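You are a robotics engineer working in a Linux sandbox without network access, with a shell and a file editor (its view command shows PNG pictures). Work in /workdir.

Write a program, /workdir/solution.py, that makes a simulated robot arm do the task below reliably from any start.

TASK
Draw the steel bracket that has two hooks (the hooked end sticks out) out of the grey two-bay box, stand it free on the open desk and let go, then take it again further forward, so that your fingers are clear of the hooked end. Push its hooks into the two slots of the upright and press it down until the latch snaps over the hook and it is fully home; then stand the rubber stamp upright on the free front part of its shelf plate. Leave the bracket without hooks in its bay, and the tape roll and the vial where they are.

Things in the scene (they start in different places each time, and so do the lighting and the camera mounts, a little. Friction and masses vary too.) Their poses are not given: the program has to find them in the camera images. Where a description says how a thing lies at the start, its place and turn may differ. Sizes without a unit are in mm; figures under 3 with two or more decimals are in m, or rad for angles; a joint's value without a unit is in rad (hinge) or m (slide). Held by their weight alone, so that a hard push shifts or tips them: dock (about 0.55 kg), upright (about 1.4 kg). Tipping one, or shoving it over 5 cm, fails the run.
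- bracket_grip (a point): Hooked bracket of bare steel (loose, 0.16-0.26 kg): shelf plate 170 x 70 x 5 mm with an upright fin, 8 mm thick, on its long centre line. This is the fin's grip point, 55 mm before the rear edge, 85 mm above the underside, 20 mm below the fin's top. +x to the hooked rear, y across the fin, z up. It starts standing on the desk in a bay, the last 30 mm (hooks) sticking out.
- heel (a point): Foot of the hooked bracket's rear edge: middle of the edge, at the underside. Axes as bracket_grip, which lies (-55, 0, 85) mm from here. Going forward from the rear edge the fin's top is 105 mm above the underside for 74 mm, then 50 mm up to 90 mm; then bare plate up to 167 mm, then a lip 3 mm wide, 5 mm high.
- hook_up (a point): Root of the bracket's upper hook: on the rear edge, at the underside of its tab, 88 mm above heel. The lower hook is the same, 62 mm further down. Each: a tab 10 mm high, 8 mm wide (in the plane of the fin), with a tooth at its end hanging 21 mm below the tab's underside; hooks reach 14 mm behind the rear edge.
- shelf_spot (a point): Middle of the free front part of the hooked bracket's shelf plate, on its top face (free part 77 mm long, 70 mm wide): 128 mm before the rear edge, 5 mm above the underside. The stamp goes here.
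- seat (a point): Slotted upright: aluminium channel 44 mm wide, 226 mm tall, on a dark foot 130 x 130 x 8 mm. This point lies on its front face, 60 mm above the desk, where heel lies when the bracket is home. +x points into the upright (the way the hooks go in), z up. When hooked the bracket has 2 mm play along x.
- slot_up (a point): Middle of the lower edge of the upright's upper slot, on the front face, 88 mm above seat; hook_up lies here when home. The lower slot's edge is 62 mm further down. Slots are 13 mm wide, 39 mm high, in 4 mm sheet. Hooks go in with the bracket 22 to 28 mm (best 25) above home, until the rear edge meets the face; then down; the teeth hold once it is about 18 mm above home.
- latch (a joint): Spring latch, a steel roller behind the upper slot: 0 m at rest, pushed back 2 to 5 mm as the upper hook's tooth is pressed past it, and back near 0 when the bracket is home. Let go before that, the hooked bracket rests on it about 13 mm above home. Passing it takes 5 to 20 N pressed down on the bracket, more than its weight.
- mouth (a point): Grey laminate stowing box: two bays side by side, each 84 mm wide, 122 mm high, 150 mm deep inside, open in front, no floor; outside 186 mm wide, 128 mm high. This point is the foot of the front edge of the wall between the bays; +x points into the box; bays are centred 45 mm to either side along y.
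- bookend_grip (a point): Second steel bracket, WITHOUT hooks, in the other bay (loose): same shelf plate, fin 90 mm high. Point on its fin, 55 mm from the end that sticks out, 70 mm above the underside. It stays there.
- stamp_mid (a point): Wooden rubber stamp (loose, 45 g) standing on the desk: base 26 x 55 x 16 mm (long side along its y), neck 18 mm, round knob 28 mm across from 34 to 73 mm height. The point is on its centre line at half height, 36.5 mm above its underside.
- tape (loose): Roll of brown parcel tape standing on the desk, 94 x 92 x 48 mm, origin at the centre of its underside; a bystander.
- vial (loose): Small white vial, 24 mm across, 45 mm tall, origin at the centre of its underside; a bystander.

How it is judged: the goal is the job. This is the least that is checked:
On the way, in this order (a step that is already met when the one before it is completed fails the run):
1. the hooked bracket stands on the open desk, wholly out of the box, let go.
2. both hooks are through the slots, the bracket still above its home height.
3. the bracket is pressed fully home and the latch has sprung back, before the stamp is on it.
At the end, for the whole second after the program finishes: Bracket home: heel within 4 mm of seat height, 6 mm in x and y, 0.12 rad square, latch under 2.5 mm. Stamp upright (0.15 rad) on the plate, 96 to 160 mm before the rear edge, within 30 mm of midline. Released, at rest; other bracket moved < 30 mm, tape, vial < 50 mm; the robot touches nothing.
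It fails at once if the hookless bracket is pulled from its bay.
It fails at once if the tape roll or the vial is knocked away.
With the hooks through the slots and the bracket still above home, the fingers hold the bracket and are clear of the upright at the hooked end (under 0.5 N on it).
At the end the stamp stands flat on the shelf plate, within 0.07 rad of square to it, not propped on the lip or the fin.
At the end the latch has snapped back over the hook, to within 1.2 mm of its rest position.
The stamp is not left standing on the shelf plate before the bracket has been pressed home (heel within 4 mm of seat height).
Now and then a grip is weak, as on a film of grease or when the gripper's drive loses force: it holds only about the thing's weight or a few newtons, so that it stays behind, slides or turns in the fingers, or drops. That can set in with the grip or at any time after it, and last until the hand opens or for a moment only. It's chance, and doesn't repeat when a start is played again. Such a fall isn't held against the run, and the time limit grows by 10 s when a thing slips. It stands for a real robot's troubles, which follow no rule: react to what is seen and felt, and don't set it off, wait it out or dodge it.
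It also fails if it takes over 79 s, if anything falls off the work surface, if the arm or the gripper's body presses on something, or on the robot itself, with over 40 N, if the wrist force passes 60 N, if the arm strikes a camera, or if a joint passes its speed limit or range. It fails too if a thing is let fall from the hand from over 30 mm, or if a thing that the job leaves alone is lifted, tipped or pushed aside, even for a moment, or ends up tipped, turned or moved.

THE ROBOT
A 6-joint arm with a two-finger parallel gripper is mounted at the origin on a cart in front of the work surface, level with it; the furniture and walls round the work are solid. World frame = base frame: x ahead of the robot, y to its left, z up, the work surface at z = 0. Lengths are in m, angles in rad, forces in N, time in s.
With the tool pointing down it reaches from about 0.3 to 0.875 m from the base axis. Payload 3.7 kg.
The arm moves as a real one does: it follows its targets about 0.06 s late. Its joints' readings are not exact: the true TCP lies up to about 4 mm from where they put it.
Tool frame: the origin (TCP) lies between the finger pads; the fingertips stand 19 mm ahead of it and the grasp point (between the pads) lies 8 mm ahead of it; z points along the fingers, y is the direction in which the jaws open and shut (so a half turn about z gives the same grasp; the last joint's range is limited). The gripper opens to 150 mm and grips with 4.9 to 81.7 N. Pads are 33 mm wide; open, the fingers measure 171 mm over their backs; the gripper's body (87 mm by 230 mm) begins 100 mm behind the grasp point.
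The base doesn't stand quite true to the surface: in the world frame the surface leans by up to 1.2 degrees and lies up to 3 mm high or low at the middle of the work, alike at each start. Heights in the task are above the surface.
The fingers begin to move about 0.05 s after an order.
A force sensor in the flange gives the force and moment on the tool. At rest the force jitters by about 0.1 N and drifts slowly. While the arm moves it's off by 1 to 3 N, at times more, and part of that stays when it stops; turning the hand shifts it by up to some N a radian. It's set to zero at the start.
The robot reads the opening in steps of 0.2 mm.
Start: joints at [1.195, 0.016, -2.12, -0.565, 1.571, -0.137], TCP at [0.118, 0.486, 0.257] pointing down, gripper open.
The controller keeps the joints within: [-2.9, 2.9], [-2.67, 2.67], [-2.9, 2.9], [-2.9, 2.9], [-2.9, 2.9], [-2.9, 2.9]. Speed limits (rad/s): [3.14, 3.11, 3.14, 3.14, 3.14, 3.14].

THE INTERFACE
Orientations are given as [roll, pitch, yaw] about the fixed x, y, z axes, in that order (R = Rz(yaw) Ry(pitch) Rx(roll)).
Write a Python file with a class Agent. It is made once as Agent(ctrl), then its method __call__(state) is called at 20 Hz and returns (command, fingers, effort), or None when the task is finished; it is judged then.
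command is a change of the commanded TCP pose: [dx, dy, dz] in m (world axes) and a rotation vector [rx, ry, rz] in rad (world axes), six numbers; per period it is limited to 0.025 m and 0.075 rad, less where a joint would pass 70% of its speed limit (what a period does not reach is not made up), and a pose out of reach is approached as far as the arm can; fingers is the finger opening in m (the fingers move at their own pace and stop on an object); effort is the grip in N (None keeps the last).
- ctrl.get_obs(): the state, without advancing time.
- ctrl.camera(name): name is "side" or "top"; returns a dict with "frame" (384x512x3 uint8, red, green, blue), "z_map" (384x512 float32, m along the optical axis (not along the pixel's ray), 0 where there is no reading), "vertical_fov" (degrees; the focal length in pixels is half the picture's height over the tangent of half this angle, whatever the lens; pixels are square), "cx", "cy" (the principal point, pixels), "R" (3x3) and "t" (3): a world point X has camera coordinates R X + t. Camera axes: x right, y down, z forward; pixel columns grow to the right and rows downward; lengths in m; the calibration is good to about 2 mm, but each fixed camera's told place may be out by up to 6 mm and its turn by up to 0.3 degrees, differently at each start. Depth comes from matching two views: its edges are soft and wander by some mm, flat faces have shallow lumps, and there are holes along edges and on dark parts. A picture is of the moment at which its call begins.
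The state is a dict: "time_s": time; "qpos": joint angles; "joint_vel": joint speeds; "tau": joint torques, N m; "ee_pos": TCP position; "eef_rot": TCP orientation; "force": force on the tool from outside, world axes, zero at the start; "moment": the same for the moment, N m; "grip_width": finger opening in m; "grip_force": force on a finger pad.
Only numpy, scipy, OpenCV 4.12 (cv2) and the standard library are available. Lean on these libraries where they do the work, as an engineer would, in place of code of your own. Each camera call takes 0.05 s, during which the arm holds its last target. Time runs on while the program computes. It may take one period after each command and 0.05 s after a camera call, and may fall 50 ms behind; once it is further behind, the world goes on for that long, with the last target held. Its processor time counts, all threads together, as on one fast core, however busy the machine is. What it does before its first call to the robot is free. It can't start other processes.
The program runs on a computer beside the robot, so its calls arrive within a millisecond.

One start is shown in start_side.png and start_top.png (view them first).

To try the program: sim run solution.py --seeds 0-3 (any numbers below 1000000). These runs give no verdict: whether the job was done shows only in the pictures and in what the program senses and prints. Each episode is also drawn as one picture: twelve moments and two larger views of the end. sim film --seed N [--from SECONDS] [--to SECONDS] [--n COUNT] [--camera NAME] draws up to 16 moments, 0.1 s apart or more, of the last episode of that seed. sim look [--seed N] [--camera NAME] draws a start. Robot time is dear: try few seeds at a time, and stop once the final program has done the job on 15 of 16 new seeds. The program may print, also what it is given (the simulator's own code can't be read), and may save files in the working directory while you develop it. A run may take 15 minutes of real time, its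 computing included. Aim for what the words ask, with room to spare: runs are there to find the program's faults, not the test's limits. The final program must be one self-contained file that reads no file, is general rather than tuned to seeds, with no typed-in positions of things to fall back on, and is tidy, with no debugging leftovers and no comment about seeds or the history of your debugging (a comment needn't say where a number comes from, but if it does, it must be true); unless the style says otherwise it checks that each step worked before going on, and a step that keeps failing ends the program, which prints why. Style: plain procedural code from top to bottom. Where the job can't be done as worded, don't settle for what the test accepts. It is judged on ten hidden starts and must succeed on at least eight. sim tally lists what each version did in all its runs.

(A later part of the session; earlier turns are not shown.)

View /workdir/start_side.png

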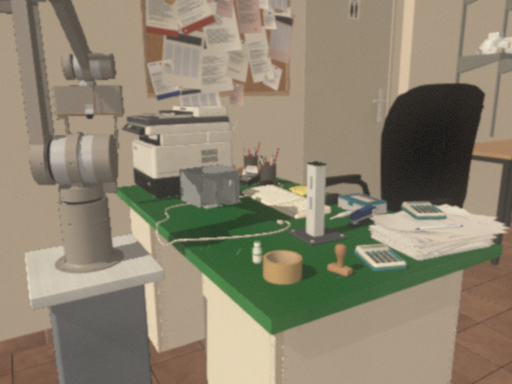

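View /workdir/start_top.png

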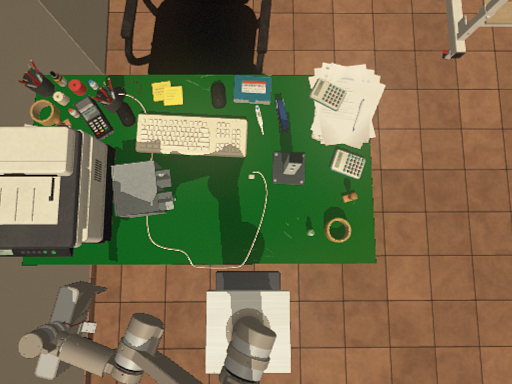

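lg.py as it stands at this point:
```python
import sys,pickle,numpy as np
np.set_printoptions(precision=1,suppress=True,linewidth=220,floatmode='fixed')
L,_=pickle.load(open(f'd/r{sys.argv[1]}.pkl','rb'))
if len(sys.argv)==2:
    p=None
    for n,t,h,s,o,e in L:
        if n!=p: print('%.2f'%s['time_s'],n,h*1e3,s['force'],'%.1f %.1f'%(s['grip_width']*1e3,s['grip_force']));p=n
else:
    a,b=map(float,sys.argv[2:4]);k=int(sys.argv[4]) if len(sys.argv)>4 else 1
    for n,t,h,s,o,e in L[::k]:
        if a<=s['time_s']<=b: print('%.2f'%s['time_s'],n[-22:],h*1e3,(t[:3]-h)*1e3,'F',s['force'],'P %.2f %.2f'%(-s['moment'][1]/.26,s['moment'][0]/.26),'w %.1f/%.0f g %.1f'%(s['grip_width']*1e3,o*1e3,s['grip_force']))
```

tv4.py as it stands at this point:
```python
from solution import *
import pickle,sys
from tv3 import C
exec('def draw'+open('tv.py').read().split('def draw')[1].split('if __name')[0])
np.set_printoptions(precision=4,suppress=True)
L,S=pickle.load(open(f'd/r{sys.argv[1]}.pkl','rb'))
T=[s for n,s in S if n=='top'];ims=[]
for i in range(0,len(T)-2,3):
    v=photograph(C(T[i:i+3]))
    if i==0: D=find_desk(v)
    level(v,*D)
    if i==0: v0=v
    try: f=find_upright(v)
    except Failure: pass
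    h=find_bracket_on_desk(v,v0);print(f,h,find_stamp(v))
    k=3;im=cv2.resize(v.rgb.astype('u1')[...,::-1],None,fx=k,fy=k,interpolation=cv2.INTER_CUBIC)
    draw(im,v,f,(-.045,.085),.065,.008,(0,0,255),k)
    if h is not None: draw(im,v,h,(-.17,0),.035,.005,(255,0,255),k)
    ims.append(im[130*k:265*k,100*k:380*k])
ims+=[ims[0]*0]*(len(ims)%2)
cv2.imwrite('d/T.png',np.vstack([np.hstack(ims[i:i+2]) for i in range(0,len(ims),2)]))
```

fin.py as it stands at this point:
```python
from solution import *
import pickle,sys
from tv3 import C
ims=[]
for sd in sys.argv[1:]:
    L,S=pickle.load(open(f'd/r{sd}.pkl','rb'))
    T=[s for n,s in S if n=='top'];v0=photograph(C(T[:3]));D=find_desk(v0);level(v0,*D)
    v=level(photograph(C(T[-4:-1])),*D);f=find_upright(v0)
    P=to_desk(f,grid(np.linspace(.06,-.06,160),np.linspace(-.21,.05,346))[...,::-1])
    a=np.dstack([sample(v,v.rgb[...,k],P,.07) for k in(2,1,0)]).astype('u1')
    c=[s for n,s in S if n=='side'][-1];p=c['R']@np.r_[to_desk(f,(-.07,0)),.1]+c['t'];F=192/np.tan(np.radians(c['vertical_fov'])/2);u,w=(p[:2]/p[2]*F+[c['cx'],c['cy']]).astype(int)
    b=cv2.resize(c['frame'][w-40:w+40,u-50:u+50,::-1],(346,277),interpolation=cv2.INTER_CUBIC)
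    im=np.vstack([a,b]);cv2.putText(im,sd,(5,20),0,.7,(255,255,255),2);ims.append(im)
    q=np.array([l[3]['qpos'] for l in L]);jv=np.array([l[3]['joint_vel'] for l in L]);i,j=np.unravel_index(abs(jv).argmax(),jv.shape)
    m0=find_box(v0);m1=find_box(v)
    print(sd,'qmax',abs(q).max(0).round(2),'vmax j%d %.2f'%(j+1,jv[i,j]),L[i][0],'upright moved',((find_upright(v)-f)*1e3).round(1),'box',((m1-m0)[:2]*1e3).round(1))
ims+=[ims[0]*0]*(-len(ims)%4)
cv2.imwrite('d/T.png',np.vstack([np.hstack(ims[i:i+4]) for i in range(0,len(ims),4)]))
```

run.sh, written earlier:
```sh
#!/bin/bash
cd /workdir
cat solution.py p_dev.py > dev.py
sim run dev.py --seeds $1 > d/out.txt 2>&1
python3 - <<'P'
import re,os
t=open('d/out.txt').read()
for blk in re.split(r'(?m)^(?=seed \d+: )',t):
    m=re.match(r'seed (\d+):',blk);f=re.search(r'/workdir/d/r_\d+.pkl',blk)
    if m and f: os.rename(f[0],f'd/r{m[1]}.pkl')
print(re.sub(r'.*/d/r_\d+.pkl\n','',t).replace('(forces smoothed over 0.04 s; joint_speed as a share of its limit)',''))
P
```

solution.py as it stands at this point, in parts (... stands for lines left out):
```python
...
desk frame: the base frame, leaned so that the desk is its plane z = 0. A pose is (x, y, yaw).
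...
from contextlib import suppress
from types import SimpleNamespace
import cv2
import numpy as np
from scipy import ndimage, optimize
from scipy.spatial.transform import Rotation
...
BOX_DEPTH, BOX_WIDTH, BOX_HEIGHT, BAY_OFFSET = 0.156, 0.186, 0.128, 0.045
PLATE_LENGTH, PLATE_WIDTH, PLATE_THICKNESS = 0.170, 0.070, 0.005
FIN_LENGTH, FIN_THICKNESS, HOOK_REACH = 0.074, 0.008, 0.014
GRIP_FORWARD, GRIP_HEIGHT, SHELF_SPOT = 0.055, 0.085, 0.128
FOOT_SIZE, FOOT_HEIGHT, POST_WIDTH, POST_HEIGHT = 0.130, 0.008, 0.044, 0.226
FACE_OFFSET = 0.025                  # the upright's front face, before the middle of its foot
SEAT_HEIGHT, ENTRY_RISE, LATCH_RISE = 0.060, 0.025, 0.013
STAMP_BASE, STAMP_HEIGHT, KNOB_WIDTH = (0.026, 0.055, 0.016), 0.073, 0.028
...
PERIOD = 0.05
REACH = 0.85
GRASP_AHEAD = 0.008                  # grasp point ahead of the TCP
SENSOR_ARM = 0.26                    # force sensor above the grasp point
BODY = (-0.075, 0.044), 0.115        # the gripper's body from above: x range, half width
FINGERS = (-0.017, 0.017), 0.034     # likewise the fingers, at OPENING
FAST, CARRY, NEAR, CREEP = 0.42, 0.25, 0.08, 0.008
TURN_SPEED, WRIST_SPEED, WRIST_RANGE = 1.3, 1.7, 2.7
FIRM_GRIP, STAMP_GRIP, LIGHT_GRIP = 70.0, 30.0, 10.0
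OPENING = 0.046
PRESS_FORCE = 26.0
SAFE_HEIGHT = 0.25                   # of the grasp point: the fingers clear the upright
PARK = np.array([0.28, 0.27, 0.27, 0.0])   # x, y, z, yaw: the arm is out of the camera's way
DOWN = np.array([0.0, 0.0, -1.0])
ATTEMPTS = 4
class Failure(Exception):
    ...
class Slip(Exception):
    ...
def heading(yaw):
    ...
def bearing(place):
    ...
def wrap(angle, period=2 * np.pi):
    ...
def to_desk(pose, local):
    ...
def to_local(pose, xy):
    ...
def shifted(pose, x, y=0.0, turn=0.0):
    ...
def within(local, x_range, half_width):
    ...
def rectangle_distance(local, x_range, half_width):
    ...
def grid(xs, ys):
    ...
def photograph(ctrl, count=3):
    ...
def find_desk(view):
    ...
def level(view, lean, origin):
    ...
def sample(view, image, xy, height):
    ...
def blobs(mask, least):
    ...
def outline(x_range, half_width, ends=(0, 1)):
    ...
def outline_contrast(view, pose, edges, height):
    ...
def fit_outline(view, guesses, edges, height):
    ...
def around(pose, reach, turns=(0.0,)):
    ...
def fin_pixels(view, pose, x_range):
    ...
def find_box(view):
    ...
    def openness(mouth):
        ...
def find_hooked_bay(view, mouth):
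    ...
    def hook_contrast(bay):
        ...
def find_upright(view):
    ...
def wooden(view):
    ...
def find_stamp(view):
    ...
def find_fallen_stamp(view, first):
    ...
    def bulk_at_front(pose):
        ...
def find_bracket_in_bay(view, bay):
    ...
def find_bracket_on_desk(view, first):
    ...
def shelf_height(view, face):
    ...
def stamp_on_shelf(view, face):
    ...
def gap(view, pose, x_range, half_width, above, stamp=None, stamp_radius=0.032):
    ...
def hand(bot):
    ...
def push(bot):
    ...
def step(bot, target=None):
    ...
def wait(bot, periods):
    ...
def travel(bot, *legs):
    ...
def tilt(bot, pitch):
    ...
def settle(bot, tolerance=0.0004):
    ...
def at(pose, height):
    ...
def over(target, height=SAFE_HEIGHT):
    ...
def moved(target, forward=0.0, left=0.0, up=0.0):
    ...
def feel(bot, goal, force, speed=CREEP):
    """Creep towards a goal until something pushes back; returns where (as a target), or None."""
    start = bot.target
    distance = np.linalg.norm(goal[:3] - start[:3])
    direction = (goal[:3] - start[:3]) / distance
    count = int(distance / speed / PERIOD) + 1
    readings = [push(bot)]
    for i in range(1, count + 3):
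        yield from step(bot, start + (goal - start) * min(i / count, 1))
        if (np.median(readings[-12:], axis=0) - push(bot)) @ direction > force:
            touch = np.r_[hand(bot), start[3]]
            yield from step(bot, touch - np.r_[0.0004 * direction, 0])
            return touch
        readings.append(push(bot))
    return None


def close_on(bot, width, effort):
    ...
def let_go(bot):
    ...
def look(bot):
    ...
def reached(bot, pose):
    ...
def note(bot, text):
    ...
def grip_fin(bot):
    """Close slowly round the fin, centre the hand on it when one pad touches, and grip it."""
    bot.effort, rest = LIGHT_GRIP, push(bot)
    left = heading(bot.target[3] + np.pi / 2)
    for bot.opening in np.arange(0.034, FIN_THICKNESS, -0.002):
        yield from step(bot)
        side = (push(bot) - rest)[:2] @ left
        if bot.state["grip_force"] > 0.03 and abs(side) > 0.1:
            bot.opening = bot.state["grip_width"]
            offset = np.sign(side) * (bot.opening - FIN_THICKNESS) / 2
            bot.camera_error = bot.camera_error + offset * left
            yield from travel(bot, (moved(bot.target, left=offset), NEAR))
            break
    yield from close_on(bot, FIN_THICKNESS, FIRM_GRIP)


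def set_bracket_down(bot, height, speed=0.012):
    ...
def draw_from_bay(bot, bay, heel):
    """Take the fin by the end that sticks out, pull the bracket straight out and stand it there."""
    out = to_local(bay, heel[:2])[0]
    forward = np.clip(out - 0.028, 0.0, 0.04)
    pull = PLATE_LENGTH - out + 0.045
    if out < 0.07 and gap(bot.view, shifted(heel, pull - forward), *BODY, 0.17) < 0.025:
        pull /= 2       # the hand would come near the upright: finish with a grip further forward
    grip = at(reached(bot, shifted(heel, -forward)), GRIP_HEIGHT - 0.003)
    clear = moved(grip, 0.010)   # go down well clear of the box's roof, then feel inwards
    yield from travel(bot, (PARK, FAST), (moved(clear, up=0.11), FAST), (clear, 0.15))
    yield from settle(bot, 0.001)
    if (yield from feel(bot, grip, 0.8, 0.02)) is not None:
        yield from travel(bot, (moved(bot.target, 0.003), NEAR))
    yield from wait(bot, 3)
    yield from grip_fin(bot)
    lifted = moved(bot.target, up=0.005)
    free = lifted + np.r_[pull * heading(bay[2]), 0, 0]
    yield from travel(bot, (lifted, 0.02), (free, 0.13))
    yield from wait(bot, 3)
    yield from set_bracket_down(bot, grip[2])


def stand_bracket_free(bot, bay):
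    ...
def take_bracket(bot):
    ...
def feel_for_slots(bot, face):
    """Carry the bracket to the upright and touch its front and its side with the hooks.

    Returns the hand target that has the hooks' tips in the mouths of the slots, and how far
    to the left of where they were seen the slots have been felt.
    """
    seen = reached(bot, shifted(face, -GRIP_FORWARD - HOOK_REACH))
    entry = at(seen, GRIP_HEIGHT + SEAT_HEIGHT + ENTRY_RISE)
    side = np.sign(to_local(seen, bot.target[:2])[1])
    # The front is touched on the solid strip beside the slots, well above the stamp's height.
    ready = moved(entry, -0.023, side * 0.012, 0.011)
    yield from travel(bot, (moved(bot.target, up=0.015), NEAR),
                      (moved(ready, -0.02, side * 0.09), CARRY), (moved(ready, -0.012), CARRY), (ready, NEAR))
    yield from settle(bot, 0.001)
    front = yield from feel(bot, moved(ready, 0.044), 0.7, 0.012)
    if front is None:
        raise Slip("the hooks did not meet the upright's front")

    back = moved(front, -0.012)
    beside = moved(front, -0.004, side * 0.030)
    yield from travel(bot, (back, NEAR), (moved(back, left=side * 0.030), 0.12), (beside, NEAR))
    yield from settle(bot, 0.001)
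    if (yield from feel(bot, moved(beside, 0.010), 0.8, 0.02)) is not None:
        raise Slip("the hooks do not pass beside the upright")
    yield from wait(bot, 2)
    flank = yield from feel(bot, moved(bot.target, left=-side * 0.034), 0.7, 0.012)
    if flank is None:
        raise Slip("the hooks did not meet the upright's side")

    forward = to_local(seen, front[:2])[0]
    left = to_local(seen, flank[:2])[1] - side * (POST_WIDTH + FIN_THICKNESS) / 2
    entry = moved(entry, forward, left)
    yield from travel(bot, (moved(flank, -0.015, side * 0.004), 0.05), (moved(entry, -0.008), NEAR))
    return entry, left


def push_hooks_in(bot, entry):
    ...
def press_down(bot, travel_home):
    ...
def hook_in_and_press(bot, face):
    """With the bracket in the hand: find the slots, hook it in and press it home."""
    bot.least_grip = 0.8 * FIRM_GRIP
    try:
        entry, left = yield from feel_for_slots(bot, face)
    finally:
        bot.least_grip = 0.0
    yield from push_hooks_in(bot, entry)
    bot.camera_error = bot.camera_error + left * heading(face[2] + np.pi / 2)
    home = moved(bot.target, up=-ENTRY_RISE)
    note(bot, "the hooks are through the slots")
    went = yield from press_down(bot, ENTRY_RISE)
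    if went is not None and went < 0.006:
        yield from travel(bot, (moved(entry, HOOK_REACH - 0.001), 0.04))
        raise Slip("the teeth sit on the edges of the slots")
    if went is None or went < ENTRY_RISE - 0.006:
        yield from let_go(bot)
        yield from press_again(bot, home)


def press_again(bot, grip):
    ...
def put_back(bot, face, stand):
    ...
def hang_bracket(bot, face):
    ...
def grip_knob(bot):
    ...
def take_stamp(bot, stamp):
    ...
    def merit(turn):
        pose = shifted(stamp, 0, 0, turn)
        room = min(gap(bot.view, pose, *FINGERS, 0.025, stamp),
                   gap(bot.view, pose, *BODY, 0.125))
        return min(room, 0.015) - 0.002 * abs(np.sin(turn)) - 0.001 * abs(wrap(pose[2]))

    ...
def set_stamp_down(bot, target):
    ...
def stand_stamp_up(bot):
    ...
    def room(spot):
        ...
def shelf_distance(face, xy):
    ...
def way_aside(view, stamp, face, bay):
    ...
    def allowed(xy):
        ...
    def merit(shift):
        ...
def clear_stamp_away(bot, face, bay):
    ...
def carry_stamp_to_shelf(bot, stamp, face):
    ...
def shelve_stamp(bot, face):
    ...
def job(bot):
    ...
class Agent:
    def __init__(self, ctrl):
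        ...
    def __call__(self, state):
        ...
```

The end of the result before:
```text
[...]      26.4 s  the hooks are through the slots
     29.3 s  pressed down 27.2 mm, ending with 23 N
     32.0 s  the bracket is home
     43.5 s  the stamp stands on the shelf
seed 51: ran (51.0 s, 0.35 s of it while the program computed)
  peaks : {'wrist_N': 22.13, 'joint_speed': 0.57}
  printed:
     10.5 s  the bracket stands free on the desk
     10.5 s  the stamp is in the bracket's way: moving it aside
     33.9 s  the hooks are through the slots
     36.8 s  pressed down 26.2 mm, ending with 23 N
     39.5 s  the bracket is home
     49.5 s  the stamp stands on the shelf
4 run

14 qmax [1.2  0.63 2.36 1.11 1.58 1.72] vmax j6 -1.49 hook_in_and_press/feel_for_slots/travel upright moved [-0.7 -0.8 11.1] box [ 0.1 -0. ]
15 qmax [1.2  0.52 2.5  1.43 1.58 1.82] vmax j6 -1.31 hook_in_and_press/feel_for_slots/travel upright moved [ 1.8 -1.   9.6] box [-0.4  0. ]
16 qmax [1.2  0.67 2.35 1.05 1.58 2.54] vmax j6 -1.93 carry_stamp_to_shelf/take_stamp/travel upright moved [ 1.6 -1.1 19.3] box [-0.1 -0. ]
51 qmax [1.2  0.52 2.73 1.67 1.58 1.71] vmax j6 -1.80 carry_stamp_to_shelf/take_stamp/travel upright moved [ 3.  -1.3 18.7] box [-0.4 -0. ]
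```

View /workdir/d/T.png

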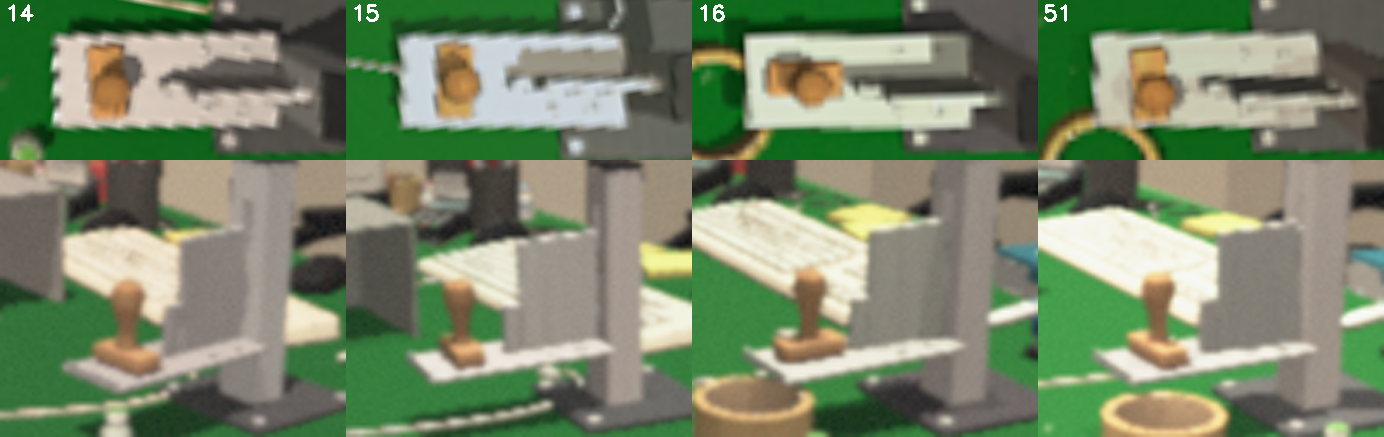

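```bash
cd /workdir; python3 - <<'E'
s=open('p_mot.py').read()
s=s.replace("np.arange(0.034, FIN_THICKNESS, -0.002)","np.arange(0.034, 0.001, -0.002)")
s=s.replace("min(room, 0.015) - 0.002 * abs(np.sin(turn))","min(room, 0.012) - 0.003 * abs(np.sin(turn))")
open('p_mot.py','w').write(s)
E
cat p_head.py p_vis.py p_mot.py > solution.py; sim run solution.py --seeds 100-107 | sed 's/(forces smoothed.*limit)//'
```

```text
seed 100: ran (43.23 s, 0.23 s of it while the program computed)
  peaks : {'wrist_N': 22.32, 'joint_speed': 0.52}
  printed:
     10.7 s  the bracket stands free on the desk
     26.0 s  the hooks are through the slots
     29.1 s  pressed down 26.8 mm, ending with 24 N
     31.7 s  the bracket is home
     41.8 s  the stamp stands on the shelf
seed 101: ran (44.22 s, 0.12 s of it while the program computed)
  peaks : {'wrist_N': 23.04, 'joint_speed': 0.53}
  printed:
     11.0 s  the bracket stands free on the desk
     27.2 s  the hooks are through the slots
     29.8 s  pressed down 23.9 mm, ending with 23 N
     32.5 s  the bracket is home
     42.8 s  the stamp stands on the shelf
seed 102: ran (41.85 s, 0.2 s of it while the program computed)
  peaks : {'wrist_N': 24.13, 'joint_speed': 0.52}
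  printed:
     10.7 s  the bracket stands free on the desk
     26.1 s  the hooks are through the slots
     28.4 s  pressed down 22.7 mm, ending with 24 N
     31.0 s  the bracket is home
     40.4 s  the stamp stands on the shelf
seed 103: ran (51.64 s, 0.34 s of it while the program computed)
  peaks : {'wrist_N': 21.96, 'joint_speed': 0.53}
  printed:
     11.0 s  the bracket stands free on the desk
     11.0 s  the stamp is in the bracket's way: moving it aside
     35.2 s  the hooks are through the slots
     37.8 s  pressed down 23.9 mm, ending with 24 N
     40.5 s  the bracket is home
     50.2 s  the stamp stands on the shelf
seed 104: ran (71.46 s, 0.46 s of it while the program computed)
  peaks : {'wrist_N': 22.88, 'joint_speed': 0.44}
  printed:
     10.8 s  the bracket stands free on the desk
     16.0 s  hanging the bracket: the grip sagged to 53 N
     26.7 s  hanging the bracket: the grip sagged to 19 N
     33.5 s  hanging the bracket: the grip sagged to 44 N
     55.0 s  the hooks are through the slots
     57.7 s  pressed down 25.3 mm, ending with 24 N
     60.2 s  the bracket is home
     70.0 s  the stamp stands on the shelf
seed 105: stopped at 13.02 s: the force at the wrist passed 60 N (13.02 s, 0.09 s of it while the program computed)
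  peaks : {'wrist_N': 70.86, 'joint_speed': 0.35}
  printed:
     10.7 s  the bracket stands free on the desk
seed 106: ran (43.92 s, 0.17 s of it while the program computed)
  peaks : {'wrist_N': 23.73, 'joint_speed': 0.48}
  printed:
     11.1 s  the bracket stands free on the desk
     27.5 s  the hooks are through the slots
     30.0 s  pressed down 23.0 mm, ending with 24 N
     32.6 s  the bracket is home
     42.5 s  the stamp stands on the shelf
seed 107: ran (43.13 s, 0.18 s of it while the program computed)
  peaks : {'wrist_N': 22.88, 'joint_speed': 0.46}
  printed:
     10.7 s  the bracket stands free on the desk
     26.4 s  the hooks are through the slots
     29.1 s  pressed down 24.2 mm, ending with 24 N
     31.7 s  the bracket is home
     41.7 s  the stamp stands on the shelf
seed 100 drawn, picture: /workdir/pics/film_97_100.png
seed 101 drawn, picture: /workdir/pics/film_97_101.png
seed 102 drawn, picture: /workdir/pics/film_97_102.png
seed 103 drawn, picture: /workdir/pics/film_97_103.png
seed 104 drawn, picture: /workdir/pics/film_97_104.png
seed 105 drawn, picture: /workdir/pics/film_97_105.png
seed 106 drawn, picture: /workdir/pics/film_97_106.png
seed 107 drawn, picture: /workdir/pics/film_97_107.png
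8 run
```

```bash
cd /workdir; sim film --seed 105 --from 4.5 --to 13 --n 12 --camera top
```

View /workdir/pics/film_97_105.png

```text
picture: /workdir/pics/part_3_105.png
```

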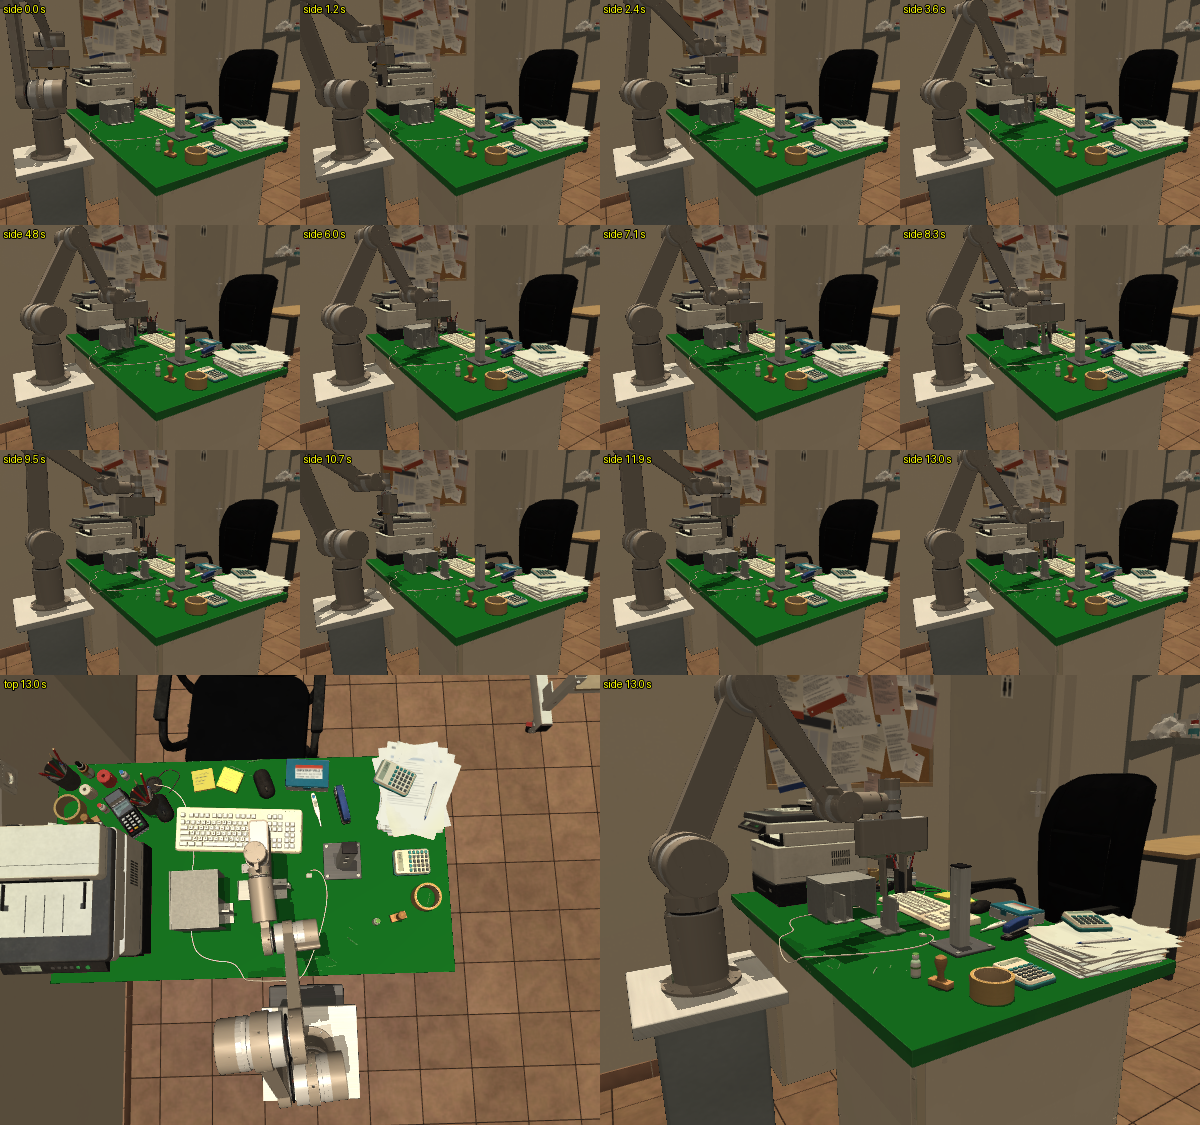

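```bash
cd /workdir; cat > stop.py <<'E'
def hang_bracket(bot,face):
    print(bot.camera_error, find_bracket_on_desk(bot.view,bot.first_view))
    raise Failure('stop')
    yield
E
./run.sh 105 "" stop.py; python3 lg.py 105 3.6 6.4; python3 lg.py 105|tail -6;  python3 tv4.py 105
```

View /workdir/d/T.png

```text
seed 105: ran (12.37 s, 0.17 s of it while the program computed)
  peaks : {'wrist_N': 6.63, 'joint_speed': 0.35}
  printed:
     10.7 s  the bracket stands free on the desk
    [0.01900136 0.00015607] [0.55713149 0.07206887 4.72079684]
     10.7 s  giving up: stop
    WEAK (5.275, 'draw_from_bay/grip_fin/close_on', 29.364758021999933, 70.0) until 5.33 draw_from_bay/grip_fin/close_on/wait
seed 105 drawn, picture: /workdir/pics/film_98_105.png
1 run

3.62 w_from_bay/settle/wait [531.0 247.6  82.1] [-0.2  0.4 -0.1] F [-1.0 -9.8  0.7] P 0.17 0.68 w 46.0/46 g 0.0
3.67 draw_from_bay/feel [531.0 247.8  82.1] [-0.2  1.2 -0.1] F [-1.1 -9.4  0.9] P 0.11 0.60 w 46.0/46 g 0.0
3.73 draw_from_bay/feel [530.9 248.0  82.2] [-0.1  2.0 -0.2] F [-0.8 -9.8  0.6] P 0.18 0.55 w 46.0/46 g 0.0
3.77 draw_from_bay/feel [530.7 248.7  82.3] [ 0.0  2.3 -0.3] F [ -0.7 -10.3  -0.1] P 0.01 0.62 w 46.0/46 g 0.0
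3.83 draw_from_bay/feel [530.8 249.8  82.7] [-0.1  2.1 -0.7] F [ -1.1 -10.0  -0.2] P 0.04 0.70 w 46.0/46 g 0.0
3.88 draw_from_bay/feel [531.1 251.1  83.2] [-0.4  1.8 -1.2] F [-0.8 -9.9 -0.1] P 0.14 0.75 w 46.0/46 g 0.0
3.92 draw_from_bay/feel [531.3 252.3  83.6] [-0.6  1.7 -1.6] F [-1.0 -9.8  0.4] P 0.09 0.77 w 46.0/46 g 0.0
3.98 draw_from_bay/feel [531.3 253.4  83.6] [-0.6  1.6 -1.6] F [ -1.1 -10.1   0.2] P 0.15 0.87 w 46.0/46 g 0.0
4.03 draw_from_bay/feel [531.2 254.4  83.5] [-0.5  1.6 -1.5] F [-1.2 -9.7 -0.2] P 0.15 0.81 w 46.0/46 g 0.0
4.08 draw_from_bay/feel [531.1 255.4  83.2] [-0.4  1.6 -1.2] F [ -1.3 -10.4  -0.0] P 0.08 0.72 w 46.0/46 g 0.0
4.12 draw_from_bay/feel [531.0 256.3  83.0] [-0.3  1.6 -1.0] F [ -1.2 -10.0  -0.1] P 0.12 0.76 w 46.0/46 g 0.0
4.17 draw_from_bay/feel [530.9 257.3  82.8] [-0.2  0.7 -0.8] F [ -1.1 -10.5   0.5] P 0.06 0.75 w 46.0/46 g 0.0
4.22 draw_from_bay/feel [530.9 258.0  82.7] [-0.2 -0.0 -0.7] F [ -1.3 -11.1   0.9] P 0.03 0.11 w 46.0/46 g 0.7
4.28 draw_from_bay/wait [531.0 258.3  82.7] [-0.3 -0.3 -0.7] F [ -1.4 -11.6   1.0] P -0.10 0.07 w 46.0/46 g 0.6
4.33 draw_from_bay/wait [531.0 258.3  82.7] [-0.3 -0.3 -0.7] F [ -0.9 -11.6   0.9] P -0.03 0.09 w 46.0/46 g 0.6
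4.38 draw_from_bay/wait [531.0 258.3  82.7] [-0.3 -0.3 -0.7] F [ -0.9 -11.5   1.1] P 0.08 0.04 w 46.0/46 g 0.6
4.42 draw_from_bay/grip_fin [531.0 258.3  82.7] [-0.3 -0.3 -0.7] F [ -0.8 -11.7   0.8] P 0.19 0.15 w 46.0/34 g 0.5
4.47 om_bay/grip_fin/travel [531.0 258.3  82.6] [ 0.3 -0.3 -0.6] F [ -0.6 -11.4   0.9] P 0.30 0.13 w 46.0/46 g 0.5
4.53 om_bay/grip_fin/travel [530.8 258.3  82.5] [ 1.8 -0.3 -0.5] F [ -0.6 -10.9   0.1] P -0.12 0.60 w 42.1/46 g 0.1
4.58 om_bay/grip_fin/travel [531.0 258.3  82.3] [ 3.5 -0.3 -0.3] F [ -0.0 -11.1  -0.1] P 0.48 0.03 w 44.5/46 g 0.5
4.62 om_bay/grip_fin/travel [532.0 258.5  82.1] [ 5.1 -0.4 -0.1] F [ -1.5 -10.4   0.0] P -0.47 0.41 w 45.4/46 g 0.3
4.67 om_bay/grip_fin/travel [533.7 258.6  82.1] [ 6.5 -0.5 -0.1] F [ -1.9 -10.1   0.0] P -0.46 0.40 w 45.8/46 g 0.3
4.72 om_bay/grip_fin/travel [536.3 258.6  82.1] [ 7.0 -0.6 -0.1] F [ -1.1 -10.3   0.2] P -0.32 0.40 w 46.0/46 g 0.2
4.78 om_bay/grip_fin/travel [539.7 258.7  82.2] [ 6.2 -0.6 -0.2] F [ -1.4 -10.3   0.5] P -0.08 0.64 w 46.0/46 g 0.1
4.83 om_bay/grip_fin/travel [543.3 258.7  82.3] [ 4.5 -0.6 -0.3] F [-1.9 -8.4  0.3] P -0.31 0.89 w 46.0/46 g 0.1
4.88 om_bay/grip_fin/travel [546.3 258.7  82.4] [ 2.8 -0.6 -0.4] F [-1.5 -9.5 -0.5] P 0.01 0.84 w 46.0/46 g 0.1
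4.92 om_bay/grip_fin/travel [548.4 258.6  82.4] [ 1.3 -0.5 -0.4] F [-1.9 -9.5  0.8] P -0.11 0.74 w 46.0/46 g 0.2
4.97 _bay/grip_fin/close_on [549.6 258.5  82.3] [ 0.1 -0.3 -0.3] F [-1.4 -9.5  0.1] P -0.12 0.84 w 46.0/0 g 0.2
5.03 _bay/grip_fin/close_on [550.1 258.4  82.3] [-0.4 -0.3 -0.3] F [-1.4 -9.3  0.2] P -0.12 0.86 w 46.0/0 g 0.2
5.08 _bay/grip_fin/close_on [550.1 258.4  82.2] [-0.4 -0.3 -0.2] F [-2.8 -9.5  1.7] P -1.63 0.82 w 42.1/0 g 0.9
5.12 _bay/grip_fin/close_on [550.1 258.4  82.2] [-0.4 -0.3 -0.2] F [-3.0 -9.7  1.8] P -1.61 0.68 w 35.2/0 g 0.9
5.17 _bay/grip_fin/close_on [550.0 258.4  82.2] [-0.3 -0.3 -0.2] F [-3.3 -9.5  1.9] P -1.66 0.84 w 26.9/0 g 0.9
5.22 _bay/grip_fin/close_on [550.0 258.4  82.1] [-0.3 -0.3 -0.1] F [-3.1 -9.5  1.8] P -1.67 0.84 w 18.2/0 g 0.9
5.28 _bay/grip_fin/close_on [549.5 258.5  81.8] [ 0.2 -0.4  0.2] F [-8.6 -9.1  2.6] P -7.87 1.06 w 9.8/0 g 29.4
5.33 grip_fin/close_on/wait [548.9 258.3  81.4] [ 0.8 -0.2  0.6] F [-0.2 -9.9  2.0] P 0.93 2.69 w 7.8/0 g 69.8
5.38 draw_from_bay/travel [549.6 257.9  81.8] [0.1 0.2 0.4] F [ 4.5 -9.6 -0.7] P 7.19 0.68 w 7.8/0 g 70.3
5.42 draw_from_bay/travel [549.7 257.8  81.8] [0.0 0.3 0.6] F [-1.7 -9.6 -1.5] P 0.14 0.32 w 7.8/0 g 70.0
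5.47 draw_from_bay/travel [549.6 257.8  81.7] [0.1 0.3 1.1] F [-1.3 -9.7 -1.6] P 0.21 0.34 w 7.8/0 g 70.0
5.53 draw_from_bay/travel [549.5 257.8  81.8] [0.2 0.3 1.6] F [-1.2 -9.8 -1.6] P 0.17 0.39 w 7.8/0 g 70.0
5.58 draw_from_bay/travel [549.3 257.8  82.1] [0.4 0.3 2.0] F [-1.2 -9.9 -2.1] P 0.23 0.39 w 7.8/0 g 70.0
5.62 draw_from_bay/travel [549.2 257.8  82.6] [0.5 0.4 2.3] F [-1.2 -9.6 -2.1] P 0.18 0.39 w 7.8/0 g 70.0
5.67 draw_from_bay/travel [549.0 257.8  83.3] [ 0.7 -0.7  2.3] F [-1.1 -9.4 -2.0] P 0.10 0.35 w 7.8/0 g 70.0
5.72 draw_from_bay/travel [549.1 257.8  84.4] [ 0.6 -2.8  1.8] F [-1.1 -8.6 -2.6] P 0.15 0.53 w 7.8/0 g 70.0
5.78 draw_from_bay/travel [549.4 257.4  85.6] [ 0.3 -5.6  1.0] F [-1.3 -8.6 -2.2] P 0.08 0.76 w 7.8/0 g 70.0
5.83 draw_from_bay/travel [550.0 255.9  86.8] [-0.2 -8.3  0.1] F [-0.9 -8.7 -2.1] P 0.32 0.84 w 7.8/0 g 70.0
5.88 draw_from_bay/travel [550.1 252.8  87.3] [ -0.3 -10.5  -0.3] F [ 0.5 -8.5 -2.0] P 0.25 0.78 w 7.8/0 g 70.0
5.92 draw_from_bay/travel [549.8 248.5  87.4] [  0.0 -12.4  -0.4] F [-1.1 -8.7 -2.2] P 0.13 0.61 w 7.8/0 g 70.0
5.97 draw_from_bay/travel [549.7 243.0  87.4] [  0.2 -13.2  -0.4] F [-0.6 -8.9 -2.4] P 0.13 0.61 w 7.8/0 g 70.0
6.03 draw_from_bay/travel [549.7 236.6  87.3] [  0.3 -13.1  -0.3] F [-1.1 -9.4 -1.9] P 0.09 0.41 w 7.8/0 g 70.0
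6.08 draw_from_bay/travel [549.7 229.8  87.2] [  0.3 -12.7  -0.2] F [-0.9 -8.8 -2.0] P 0.16 0.35 w 7.8/0 g 70.0
6.12 draw_from_bay/travel [549.7 223.2  87.1] [  0.3 -12.3  -0.1] F [-0.7 -9.9 -2.2] P 0.09 0.26 w 7.8/0 g 70.0
6.17 draw_from_bay/travel [549.9 216.7  87.1] [  0.3 -12.2  -0.1] F [-0.9 -9.2 -1.6] P 0.05 0.32 w 7.8/0 g 70.0
6.22 draw_from_bay/travel [550.0 210.4  87.2] [  0.2 -12.2  -0.2] F [-0.6 -9.5 -2.6] P 0.16 0.43 w 7.8/0 g 70.0
6.28 draw_from_bay/travel [550.1 204.1  87.3] [  0.1 -12.2  -0.3] F [-0.8 -9.7 -2.0] P 0.18 0.48 w 7.8/0 g 70.0
6.33 draw_from_bay/travel [550.2 197.9  87.3] [  0.1 -12.2  -0.3] F [-0.9 -9.4 -2.2] P 0.10 0.33 w 7.8/0 g 70.0
6.38 draw_from_bay/travel [550.3 191.6  87.3] [  0.0 -12.3  -0.3] F [-0.7 -8.4 -2.6] P 0.13 0.31 w 7.8/0 g 70.0
7.38 draw_from_bay/wait [551.3  75.9  87.4] [ -0.8 -10.2  -2.0] 7.8 70.0
7.53 draw_from_bay/set_bracket_down/feel [551.3  74.9  87.4] [-0.7 -9.6 -1.8] 7.8 70.0
8.18 draw_from_bay/set_bracket_down/let_go [551.9  75.5  81.5] [ -2.0 -10.1   4.6] 8.0 10.0
8.47 look/let_go [551.4  75.7  81.5] [-0.8 -9.4 -0.1] 42.3 0.0
8.53 look/travel [551.5  75.7  81.7] [-0.9 -9.4 -0.1] 44.7 0.0
10.72  [281.9 269.6 271.8] [ 2.4 -3.7  0.7] 46.0 0.0
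[ 0.6226 -0.1231 -0.0066] None [ 0.4465 -0.3057  0.2648]
[ 0.6227 -0.1231 -0.0068] [0.5571 0.0721 4.7208] [ 0.4464 -0.306   0.2643]
```

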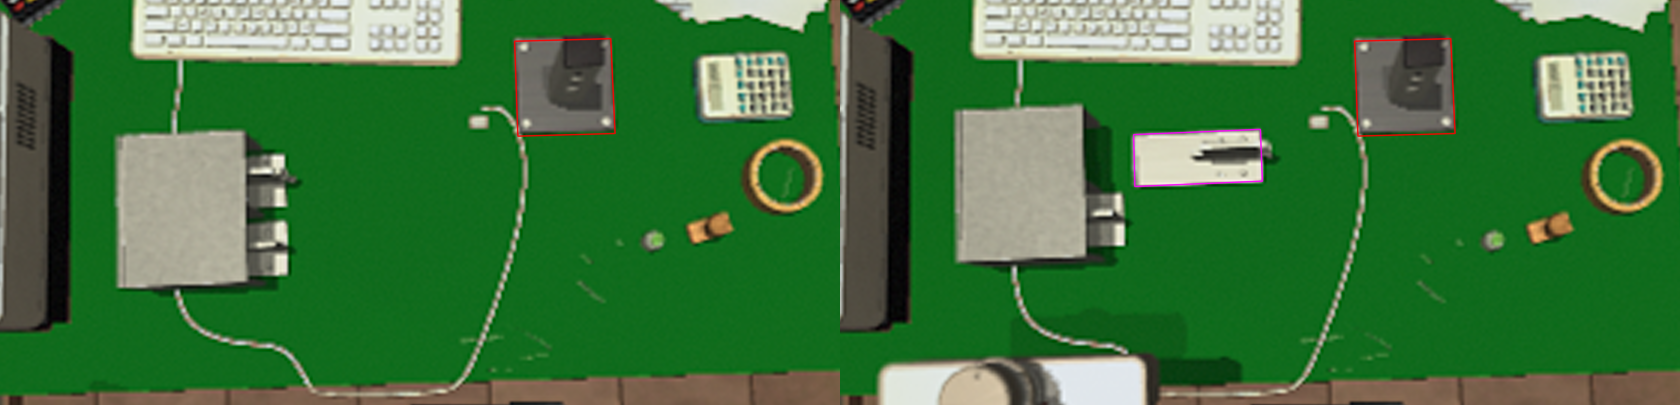

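```bash
cd /workdir; python3 - <<'E'
s=open('p_mot.py').read()
s=s.replace('''def step(''','''def pad_touches(bot):
    """Whether a finger of the empty hand touches something, however lightly."""
    return not bot.held_width and bot.state["grip_force"] > 0.03


def step(''',1)
s=s.replace('''        if (np.median(readings[-12:], axis=0) - push(bot)) @ direction > force:''','''        if (np.median(readings[-12:], axis=0) - push(bot)) @ direction > force or pad_touches(bot):''')
s=s.replace('''        if bot.state["grip_force"] > 0.03 and abs(side) > 0.1:
''','''        if pad_touches(bot) and bot.state["grip_width"] > 0.036:
            raise Slip("a finger touches something that is not the fin")
        if pad_touches(bot) and abs(side) > 0.1:
''')
s=s.replace('''    if (yield from feel(bot, grip, 0.8, 0.02)) is not None:
        yield from travel(bot, (moved(bot.target, 0.003), NEAR))
    yield from wait(bot, 3)
''','''    roof = yield from feel(bot, grip, 0.8, 0.015)
    yield from wait(bot, 3)
    if roof is not None or pad_touches(bot):
        yield from travel(bot, (moved(bot.target, 0.005), NEAR))
        yield from wait(bot, 3)
''')
s=s.replace("np.clip(out - 0.028, 0.0, 0.04)","np.clip(out - 0.030, 0.0, 0.04)")
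s=s.replace('''    bot.least_grip = 0.8 * FIRM_GRIP
''','''    # A sagging grip is renewed before the bracket can slide; a slight sag only while there is time.
    bot.least_grip = FIRM_GRIP * (0.8 if bot.state["time_s"] < 30 else 0.3)
''')
open('p_mot.py','w').write(s)
E
cat p_head.py p_vis.py p_mot.py > solution.py; ./run.sh 105,1 | grep -v drawn; python3 lg.py 105 4.1 6 2; python3 fin.py 105 1
```

```text
seed 105: ran (43.36 s, 0.11 s of it while the program computed)
  peaks : {'wrist_N': 23.4, 'joint_speed': 0.49}
  printed:
     11.0 s  the bracket stands free on the desk
     27.0 s  the hooks are through the slots
     29.6 s  pressed down 23.9 mm, ending with 24 N
     32.2 s  the bracket is home
     41.8 s  the stamp stands on the shelf
    WEAK (35.9583, 'carry_stamp_to_shelf/travel', 17.17088658566354, 30.0) until 39.61 carry_stamp_to_shelf/set_stamp_down/let_go
seed 1: ran (43.78 s, 0.13 s of it while the program computed)
  peaks : {'wrist_N': 22.03, 'joint_speed': 0.45}
  printed:
     11.0 s  the bracket stands free on the desk
     27.1 s  the hooks are through the slots
     29.8 s  pressed down 24.0 mm, ending with 24 N
     32.4 s  the bracket is home
     42.2 s  the stamp stands on the shelf
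2 run

4.16 draw_from_bay/feel [531.1 252.1  83.2] [-0.4  1.1 -1.2] F [ -0.9 -10.6   0.2] P 0.11 0.75 w 46.0/46 g 0.0
4.26 draw_from_bay/feel [530.9 253.4  82.8] [-0.2  1.2 -0.8] F [ -1.0 -10.0  -0.1] P 0.15 0.87 w 46.0/46 g 0.0
4.36 draw_from_bay/feel [530.9 254.8  82.6] [-0.2  1.2 -0.6] F [ -1.2 -10.3  -0.4] P 0.09 0.87 w 46.0/46 g 0.0
4.46 draw_from_bay/feel [530.8 256.1  82.4] [-0.1 -0.1 -0.4] F [ -1.2 -10.2   0.0] P 0.12 0.91 w 46.0/46 g 0.0
4.56 draw_from_bay/wait [530.8 256.3  82.4] [-0.1 -0.4 -0.4] F [ -0.7 -10.3   0.0] P 0.05 0.79 w 46.0/46 g 0.0
4.66 draw_from_bay/grip_fin [530.8 256.3  82.4] [-0.1 -0.4 -0.4] F [ -0.6 -10.4   0.3] P 0.08 0.82 w 46.0/34 g 0.0
4.76 draw_from_bay/grip_fin [530.8 256.3  82.4] [-0.1 -0.4 -0.4] F [ -0.6 -10.3  -0.1] P 0.15 0.83 w 42.1/30 g 0.0
4.86 draw_from_bay/grip_fin [530.8 256.3  82.4] [-0.1 -0.4 -0.4] F [ -0.8 -10.3  -0.0] P 0.08 0.78 w 32.1/26 g 0.0
4.96 draw_from_bay/grip_fin [530.8 256.3  82.4] [-0.1 -0.4 -0.4] F [ -0.7 -10.3  -0.3] P 0.09 0.78 w 27.3/22 g 0.0
5.06 draw_from_bay/grip_fin [530.8 256.3  82.4] [-0.1 -0.4 -0.4] F [ -0.6 -10.1   0.1] P 0.06 0.78 w 23.2/18 g 0.0
5.16 om_bay/grip_fin/travel [530.8 256.3  82.4] [-1.7 -0.4 -0.4] F [ -0.8 -10.2   0.1] P -0.16 0.82 w 19.1/21 g 0.2
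5.26 om_bay/grip_fin/travel [529.3 255.8  81.5] [-2.4  0.1  0.5] F [ -0.1 -10.1   0.1] P 0.13 0.69 w 20.8/21 g 0.0
5.36 om_bay/grip_fin/travel [526.7 255.5  81.1] [-2.0  0.4  0.9] F [ -0.9 -10.3  -0.1] P 0.05 0.70 w 21.0/21 g 0.0
5.46 _bay/grip_fin/close_on [524.6 255.7  81.5] [-0.4  0.3  0.5] F [ -1.3 -10.0   0.0] P 0.01 0.71 w 21.0/0 g 0.0
5.56 _bay/grip_fin/close_on [523.8 255.8  81.9] [0.3 0.1 0.1] F [-0.4 -9.7  0.1] P 0.13 0.79 w 17.1/0 g 0.0
5.66 grip_fin/close_on/wait [523.9 255.9  82.0] [ 0.3  0.0 -0.0] F [ -1.8 -10.0  -0.0] P -0.20 0.25 w 7.8/0 g 70.0
5.76 draw_from_bay/travel [523.9 255.9  82.1] [0.2 0.0 0.4] F [-1.1 -9.9 -0.5] P 0.17 0.58 w 7.8/0 g 70.0
5.86 draw_from_bay/travel [524.0 255.9  82.3] [0.2 0.0 1.1] F [-0.2 -9.6 -2.2] P 0.12 0.37 w 7.8/0 g 70.0
5.96 draw_from_bay/travel [523.8 255.9  83.1] [0.4 0.1 1.8] F [-1.0 -9.4 -2.3] P 0.11 0.35 w 7.8/0 g 70.0
105 qmax [1.2  0.58 2.4  1.26 1.58 1.9 ] vmax j6 -1.53 hook_in_and_press/feel_for_slots/travel upright moved [ 2.7 -0.8 11.4] box [0. 0.]
1 qmax [1.2  0.69 2.35 1.16 1.58 1.83] vmax j6 -1.40 hook_in_and_press/feel_for_slots/travel upright moved [ 3.2 -0.7  7.5] box [  5.7 156.1]
```

```bash
cd /workdir; cat > bias.py <<'E'
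_job=job
def job(bot):
    bot.camera_error=np.array([0,.003])
    yield from _job(bot)
E
./run.sh 105 "" bias.py| grep -v drawn; python3 lg.py 105 4.2 5.4 2; python3 fin.py 105
```

```text
seed 105: ran (79.59 s, 0.29 s of it while the program computed)
  peaks : {'wrist_N': 28.92, 'joint_speed': 0.51}
  printed:
     11.3 s  the bracket stands free on the desk
     21.2 s  hanging the bracket: the hooks do not pass beside the upright
     37.8 s  hanging the bracket: the hooks do not pass beside the upright
     61.0 s  the hooks are through the slots
     63.5 s  pressed down 30.3 mm, ending with 3 N
     64.1 s  pressing with a new grip
     65.8 s  pressed down 0.5 mm, ending with 24 N
     68.3 s  the bracket is home
     78.0 s  the stamp stands on the shelf
    WEAK (50.2917, 'hang_bracket/hook_in_and_press/feel_for_slots/travel', 55.24016797542572, 70.0) until 62.44 hang_bracket/hook_in_and_press/press_down
    WEAK (65.0417, 'hang_bracket/hook_in_and_press/press_again/close_on', 0.0, 70.0) until 65.09 hang_bracket/hook_in_and_press/press_again/close_on/wait
1 run

4.26 ree/draw_from_bay/feel [530.9 256.4  82.8] [-0.2  1.2 -0.8] F [ -1.0 -10.1  -0.1] P 0.15 0.87 w 46.0/46 g 0.0
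4.36 ree/draw_from_bay/feel [530.9 257.7  82.5] [ 0.0 -0.4 -0.0] F [ -1.2 -12.4   0.3] P 0.03 -0.63 w 46.0/46 g 0.9
4.46 ree/draw_from_bay/wait [530.8 258.0  82.4] [ 0.1 -0.7  0.1] F [ -1.3 -10.5  -0.1] P 0.08 0.79 w 46.0/46 g 0.0
4.56 e/draw_from_bay/travel [530.7 258.0  82.3] [ 0.2 -1.1  0.2] F [ -0.7 -10.2  -0.1] P 0.06 0.77 w 46.0/46 g 0.0
4.66 e/draw_from_bay/travel [530.8 257.7  82.4] [ 0.1 -2.5  0.2] F [-0.6 -9.7  0.3] P 0.11 0.90 w 46.0/46 g 0.0
4.76 e/draw_from_bay/travel [530.8 255.8  82.3] [ 0.2 -2.2  0.3] F [ -0.4 -10.0   0.3] P 0.13 0.75 w 46.0/46 g 0.0
4.86 e/draw_from_bay/travel [530.7 253.8  82.4] [ 0.2 -1.4  0.2] F [-1.0 -9.8 -0.1] P 0.09 0.72 w 46.0/46 g 0.0
4.96 ree/draw_from_bay/wait [530.8 252.4  82.6] [ 0.1 -0.0 -0.1] F [-0.8 -9.7 -0.4] P 0.11 0.65 w 46.0/46 g 0.0
5.06 draw_from_bay/grip_fin [530.9 252.3  82.7] [-0.0  0.1 -0.2] F [-0.6 -9.2 -0.0] P 0.09 0.74 w 46.0/34 g 0.0
5.16 draw_from_bay/grip_fin [531.0 252.3  82.8] [-0.1  0.0 -0.2] F [-0.6 -9.4 -0.3] P 0.14 0.78 w 42.1/30 g 0.0
5.26 draw_from_bay/grip_fin [531.0 252.3  82.8] [-0.1  0.0 -0.3] F [-0.6 -9.5 -0.2] P 0.11 0.72 w 32.1/26 g 0.0
5.36 draw_from_bay/grip_fin [531.0 252.3  82.9] [-0.1  0.0 -0.3] F [-0.9 -9.8  0.1] P 0.11 0.71 w 27.3/22 g 0.0
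105 qmax [1.2  0.59 2.4  1.26 1.58 1.9 ] vmax j6 1.61 hang_bracket/put_back/travel upright moved [ 2.4 -1.5 11.1] box [0.3 0.6]
```

```bash
cd /workdir; python3 - <<'E'
s=open('p_mot.py').read()
s=s.replace('''    # The front is touched on the solid strip beside the slots, well above the stamp's height.
    ready = moved(entry, -0.023, side * 0.012, 0.011)
''','''    # The front is touched a little beside and above the entry. If the teeth meet the slots even
    # so, they sink in by about 5 mm, which the margins below allow for.
    ready = moved(entry, -0.023, side * 0.006, 0.011)
''')
s=s.replace("back = moved(front, -0.012)","back = moved(front, -HOOK_REACH - 0.002)").replace("side * 0.030","side * 0.036").replace("left=-side * 0.034","left=-side * 0.036").replace("moved(ready, -0.02, side * 0.09)","moved(ready, -0.02, side * 0.095)")
s=s.replace("(moved(entry, HOOK_REACH - 0.001), 0.04))","(moved(home, up=ENTRY_RISE), 0.04))")
open('p_mot.py','w').write(s)
E
cat p_head.py p_vis.py p_mot.py > solution.py
./run.sh 105 "" bias.py| grep -v drawn
sed 's/0,.003/0,-.0035/' bias.py > b2.py; ./run.sh 3 "" b2.py | grep -v drawn;  python3 lg.py 3 | grep -E "feel_for|push_hooks"; python3 fin.py 105 3
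sed 's/0,.003/0,-.009/' bias.py > b2.py; ./run.sh 3 "" b2.py | grep -v drawn; python3 fin.py 3
```

```text
seed 105: ran (43.85 s)
  peaks : {'wrist_N': 22.48, 'joint_speed': 0.49}
  printed:
     11.2 s  the bracket stands free on the desk
     27.4 s  the hooks are through the slots
     30.1 s  pressed down 23.9 mm, ending with 23 N
     32.6 s  the bracket is home
     42.3 s  the stamp stands on the shelf
1 run

seed 3: ran (44.22 s, 0.07 s of it while the program computed)
  peaks : {'wrist_N': 23.48, 'joint_speed': 0.47}
  printed:
     11.3 s  the bracket stands free on the desk
     28.0 s  the hooks are through the slots
     30.5 s  pressed down 23.4 mm, ending with 24 N
     33.1 s  the bracket is home
     42.7 s  the stamp stands on the shelf
1 run

16.17 hang_bracket/hook_in_and_press/feel_for_slots/travel [441.9  74.0  86.1] [-2.4 -3.1 -0.4] 7.8 70.0
18.57 hang_bracket/hook_in_and_press/feel_for_slots/settle/wait [ 512.6 -142.0  182.1] [ 0.6 -2.2 -1.9] 7.8 70.0
18.72 hang_bracket/hook_in_and_press/feel_for_slots/settle [ 513.2 -141.6  182.0] [-0.0 -2.2 -2.0] 7.8 70.0
18.92 hang_bracket/hook_in_and_press/feel_for_slots/feel [ 512.2 -141.5  181.1] [ 0.1 -2.3 -1.8] 7.8 70.0
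22.07 hang_bracket/hook_in_and_press/feel_for_slots/travel [ 548.6 -140.5  180.7] [-1.7 -2.1 -1.7] 7.8 70.0
23.02 hang_bracket/hook_in_and_press/feel_for_slots/settle/wait [ 543.3 -105.2  181.5] [ 1.1 -2.7 -2.4] 7.8 70.0
23.17 hang_bracket/hook_in_and_press/feel_for_slots/feel [ 543.6 -105.3  181.1] [ 0.3 -2.1 -2.2] 7.8 70.0
23.82 hang_bracket/hook_in_and_press/feel_for_slots/wait [ 553.5 -104.7  181.1] [-0.1 -1.9 -1.9] 7.8 70.0
23.92 hang_bracket/hook_in_and_press/feel_for_slots/feel [ 553.5 -104.7  181.1] [-0.3 -2.0 -1.8] 7.8 70.0
24.82 hang_bracket/hook_in_and_press/feel_for_slots/travel [ 553.6 -114.1  181.0] [-0.2 -0.0 -1.8] 7.8 70.0
25.82 hang_bracket/hook_in_and_press/push_hooks_in/travel [ 540.1 -140.7  169.8] [ 0.8 -2.1 -2.3] 7.8 70.0
26.22 hang_bracket/hook_in_and_press/push_hooks_in/settle/wait [ 545.5 -141.0  170.5] [ 0.4 -1.9 -2.5] 7.8 70.0
26.37 hang_bracket/hook_in_and_press/push_hooks_in/settle [ 545.8 -140.8  170.2] [-0.1 -2.2 -2.4] 7.8 70.0
26.52 hang_bracket/hook_in_and_press/push_hooks_in/feel [ 545.7 -140.4  170.1] [-0.2 -2.2 -2.2] 7.8 70.0
27.72 hang_bracket/hook_in_and_press/push_hooks_in/travel [ 558.1 -139.7  169.4] [-1.6 -3.2 -1.5] 7.8 70.0
105 qmax [1.2  0.59 2.4  1.26 1.58 1.9 ] vmax j6 -1.54 hang_bracket/hook_in_and_press/feel_for_slots/travel upright moved [ 2.9 -0.9 11.2] box [0.3 0.6]
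3 qmax [1.2  0.57 2.55 1.33 1.58 1.99] vmax j6 -1.48 hang_bracket/hook_in_and_press/feel_for_slots/travel upright moved [ 1.  -0.7 10.1] box [ 20.8 154.4]
seed 3: ran (59.18 s, 0.23 s of it while the program computed)
  peaks : {'wrist_N': 23.51, 'joint_speed': 0.52}
  printed:
     11.1 s  the bracket stands free on the desk
     18.9 s  hanging the bracket: the grip sagged to 39 N
     42.6 s  the hooks are through the slots
     45.4 s  pressed down 25.9 mm, ending with 24 N
     48.0 s  the bracket is home
     57.6 s  the stamp stands on the shelf
    WEAK (18.925, 'hang_bracket/put_back/wait', 39.36390459537506, 70.0) until 19.02 hang_bracket/put_back/wait
1 run

3 qmax [1.2  0.57 2.55 1.33 1.58 1.98] vmax j6 1.63 hang_bracket/put_back/travel upright moved [ 0.8 -0.6  8.1] box [0. 0.]
```

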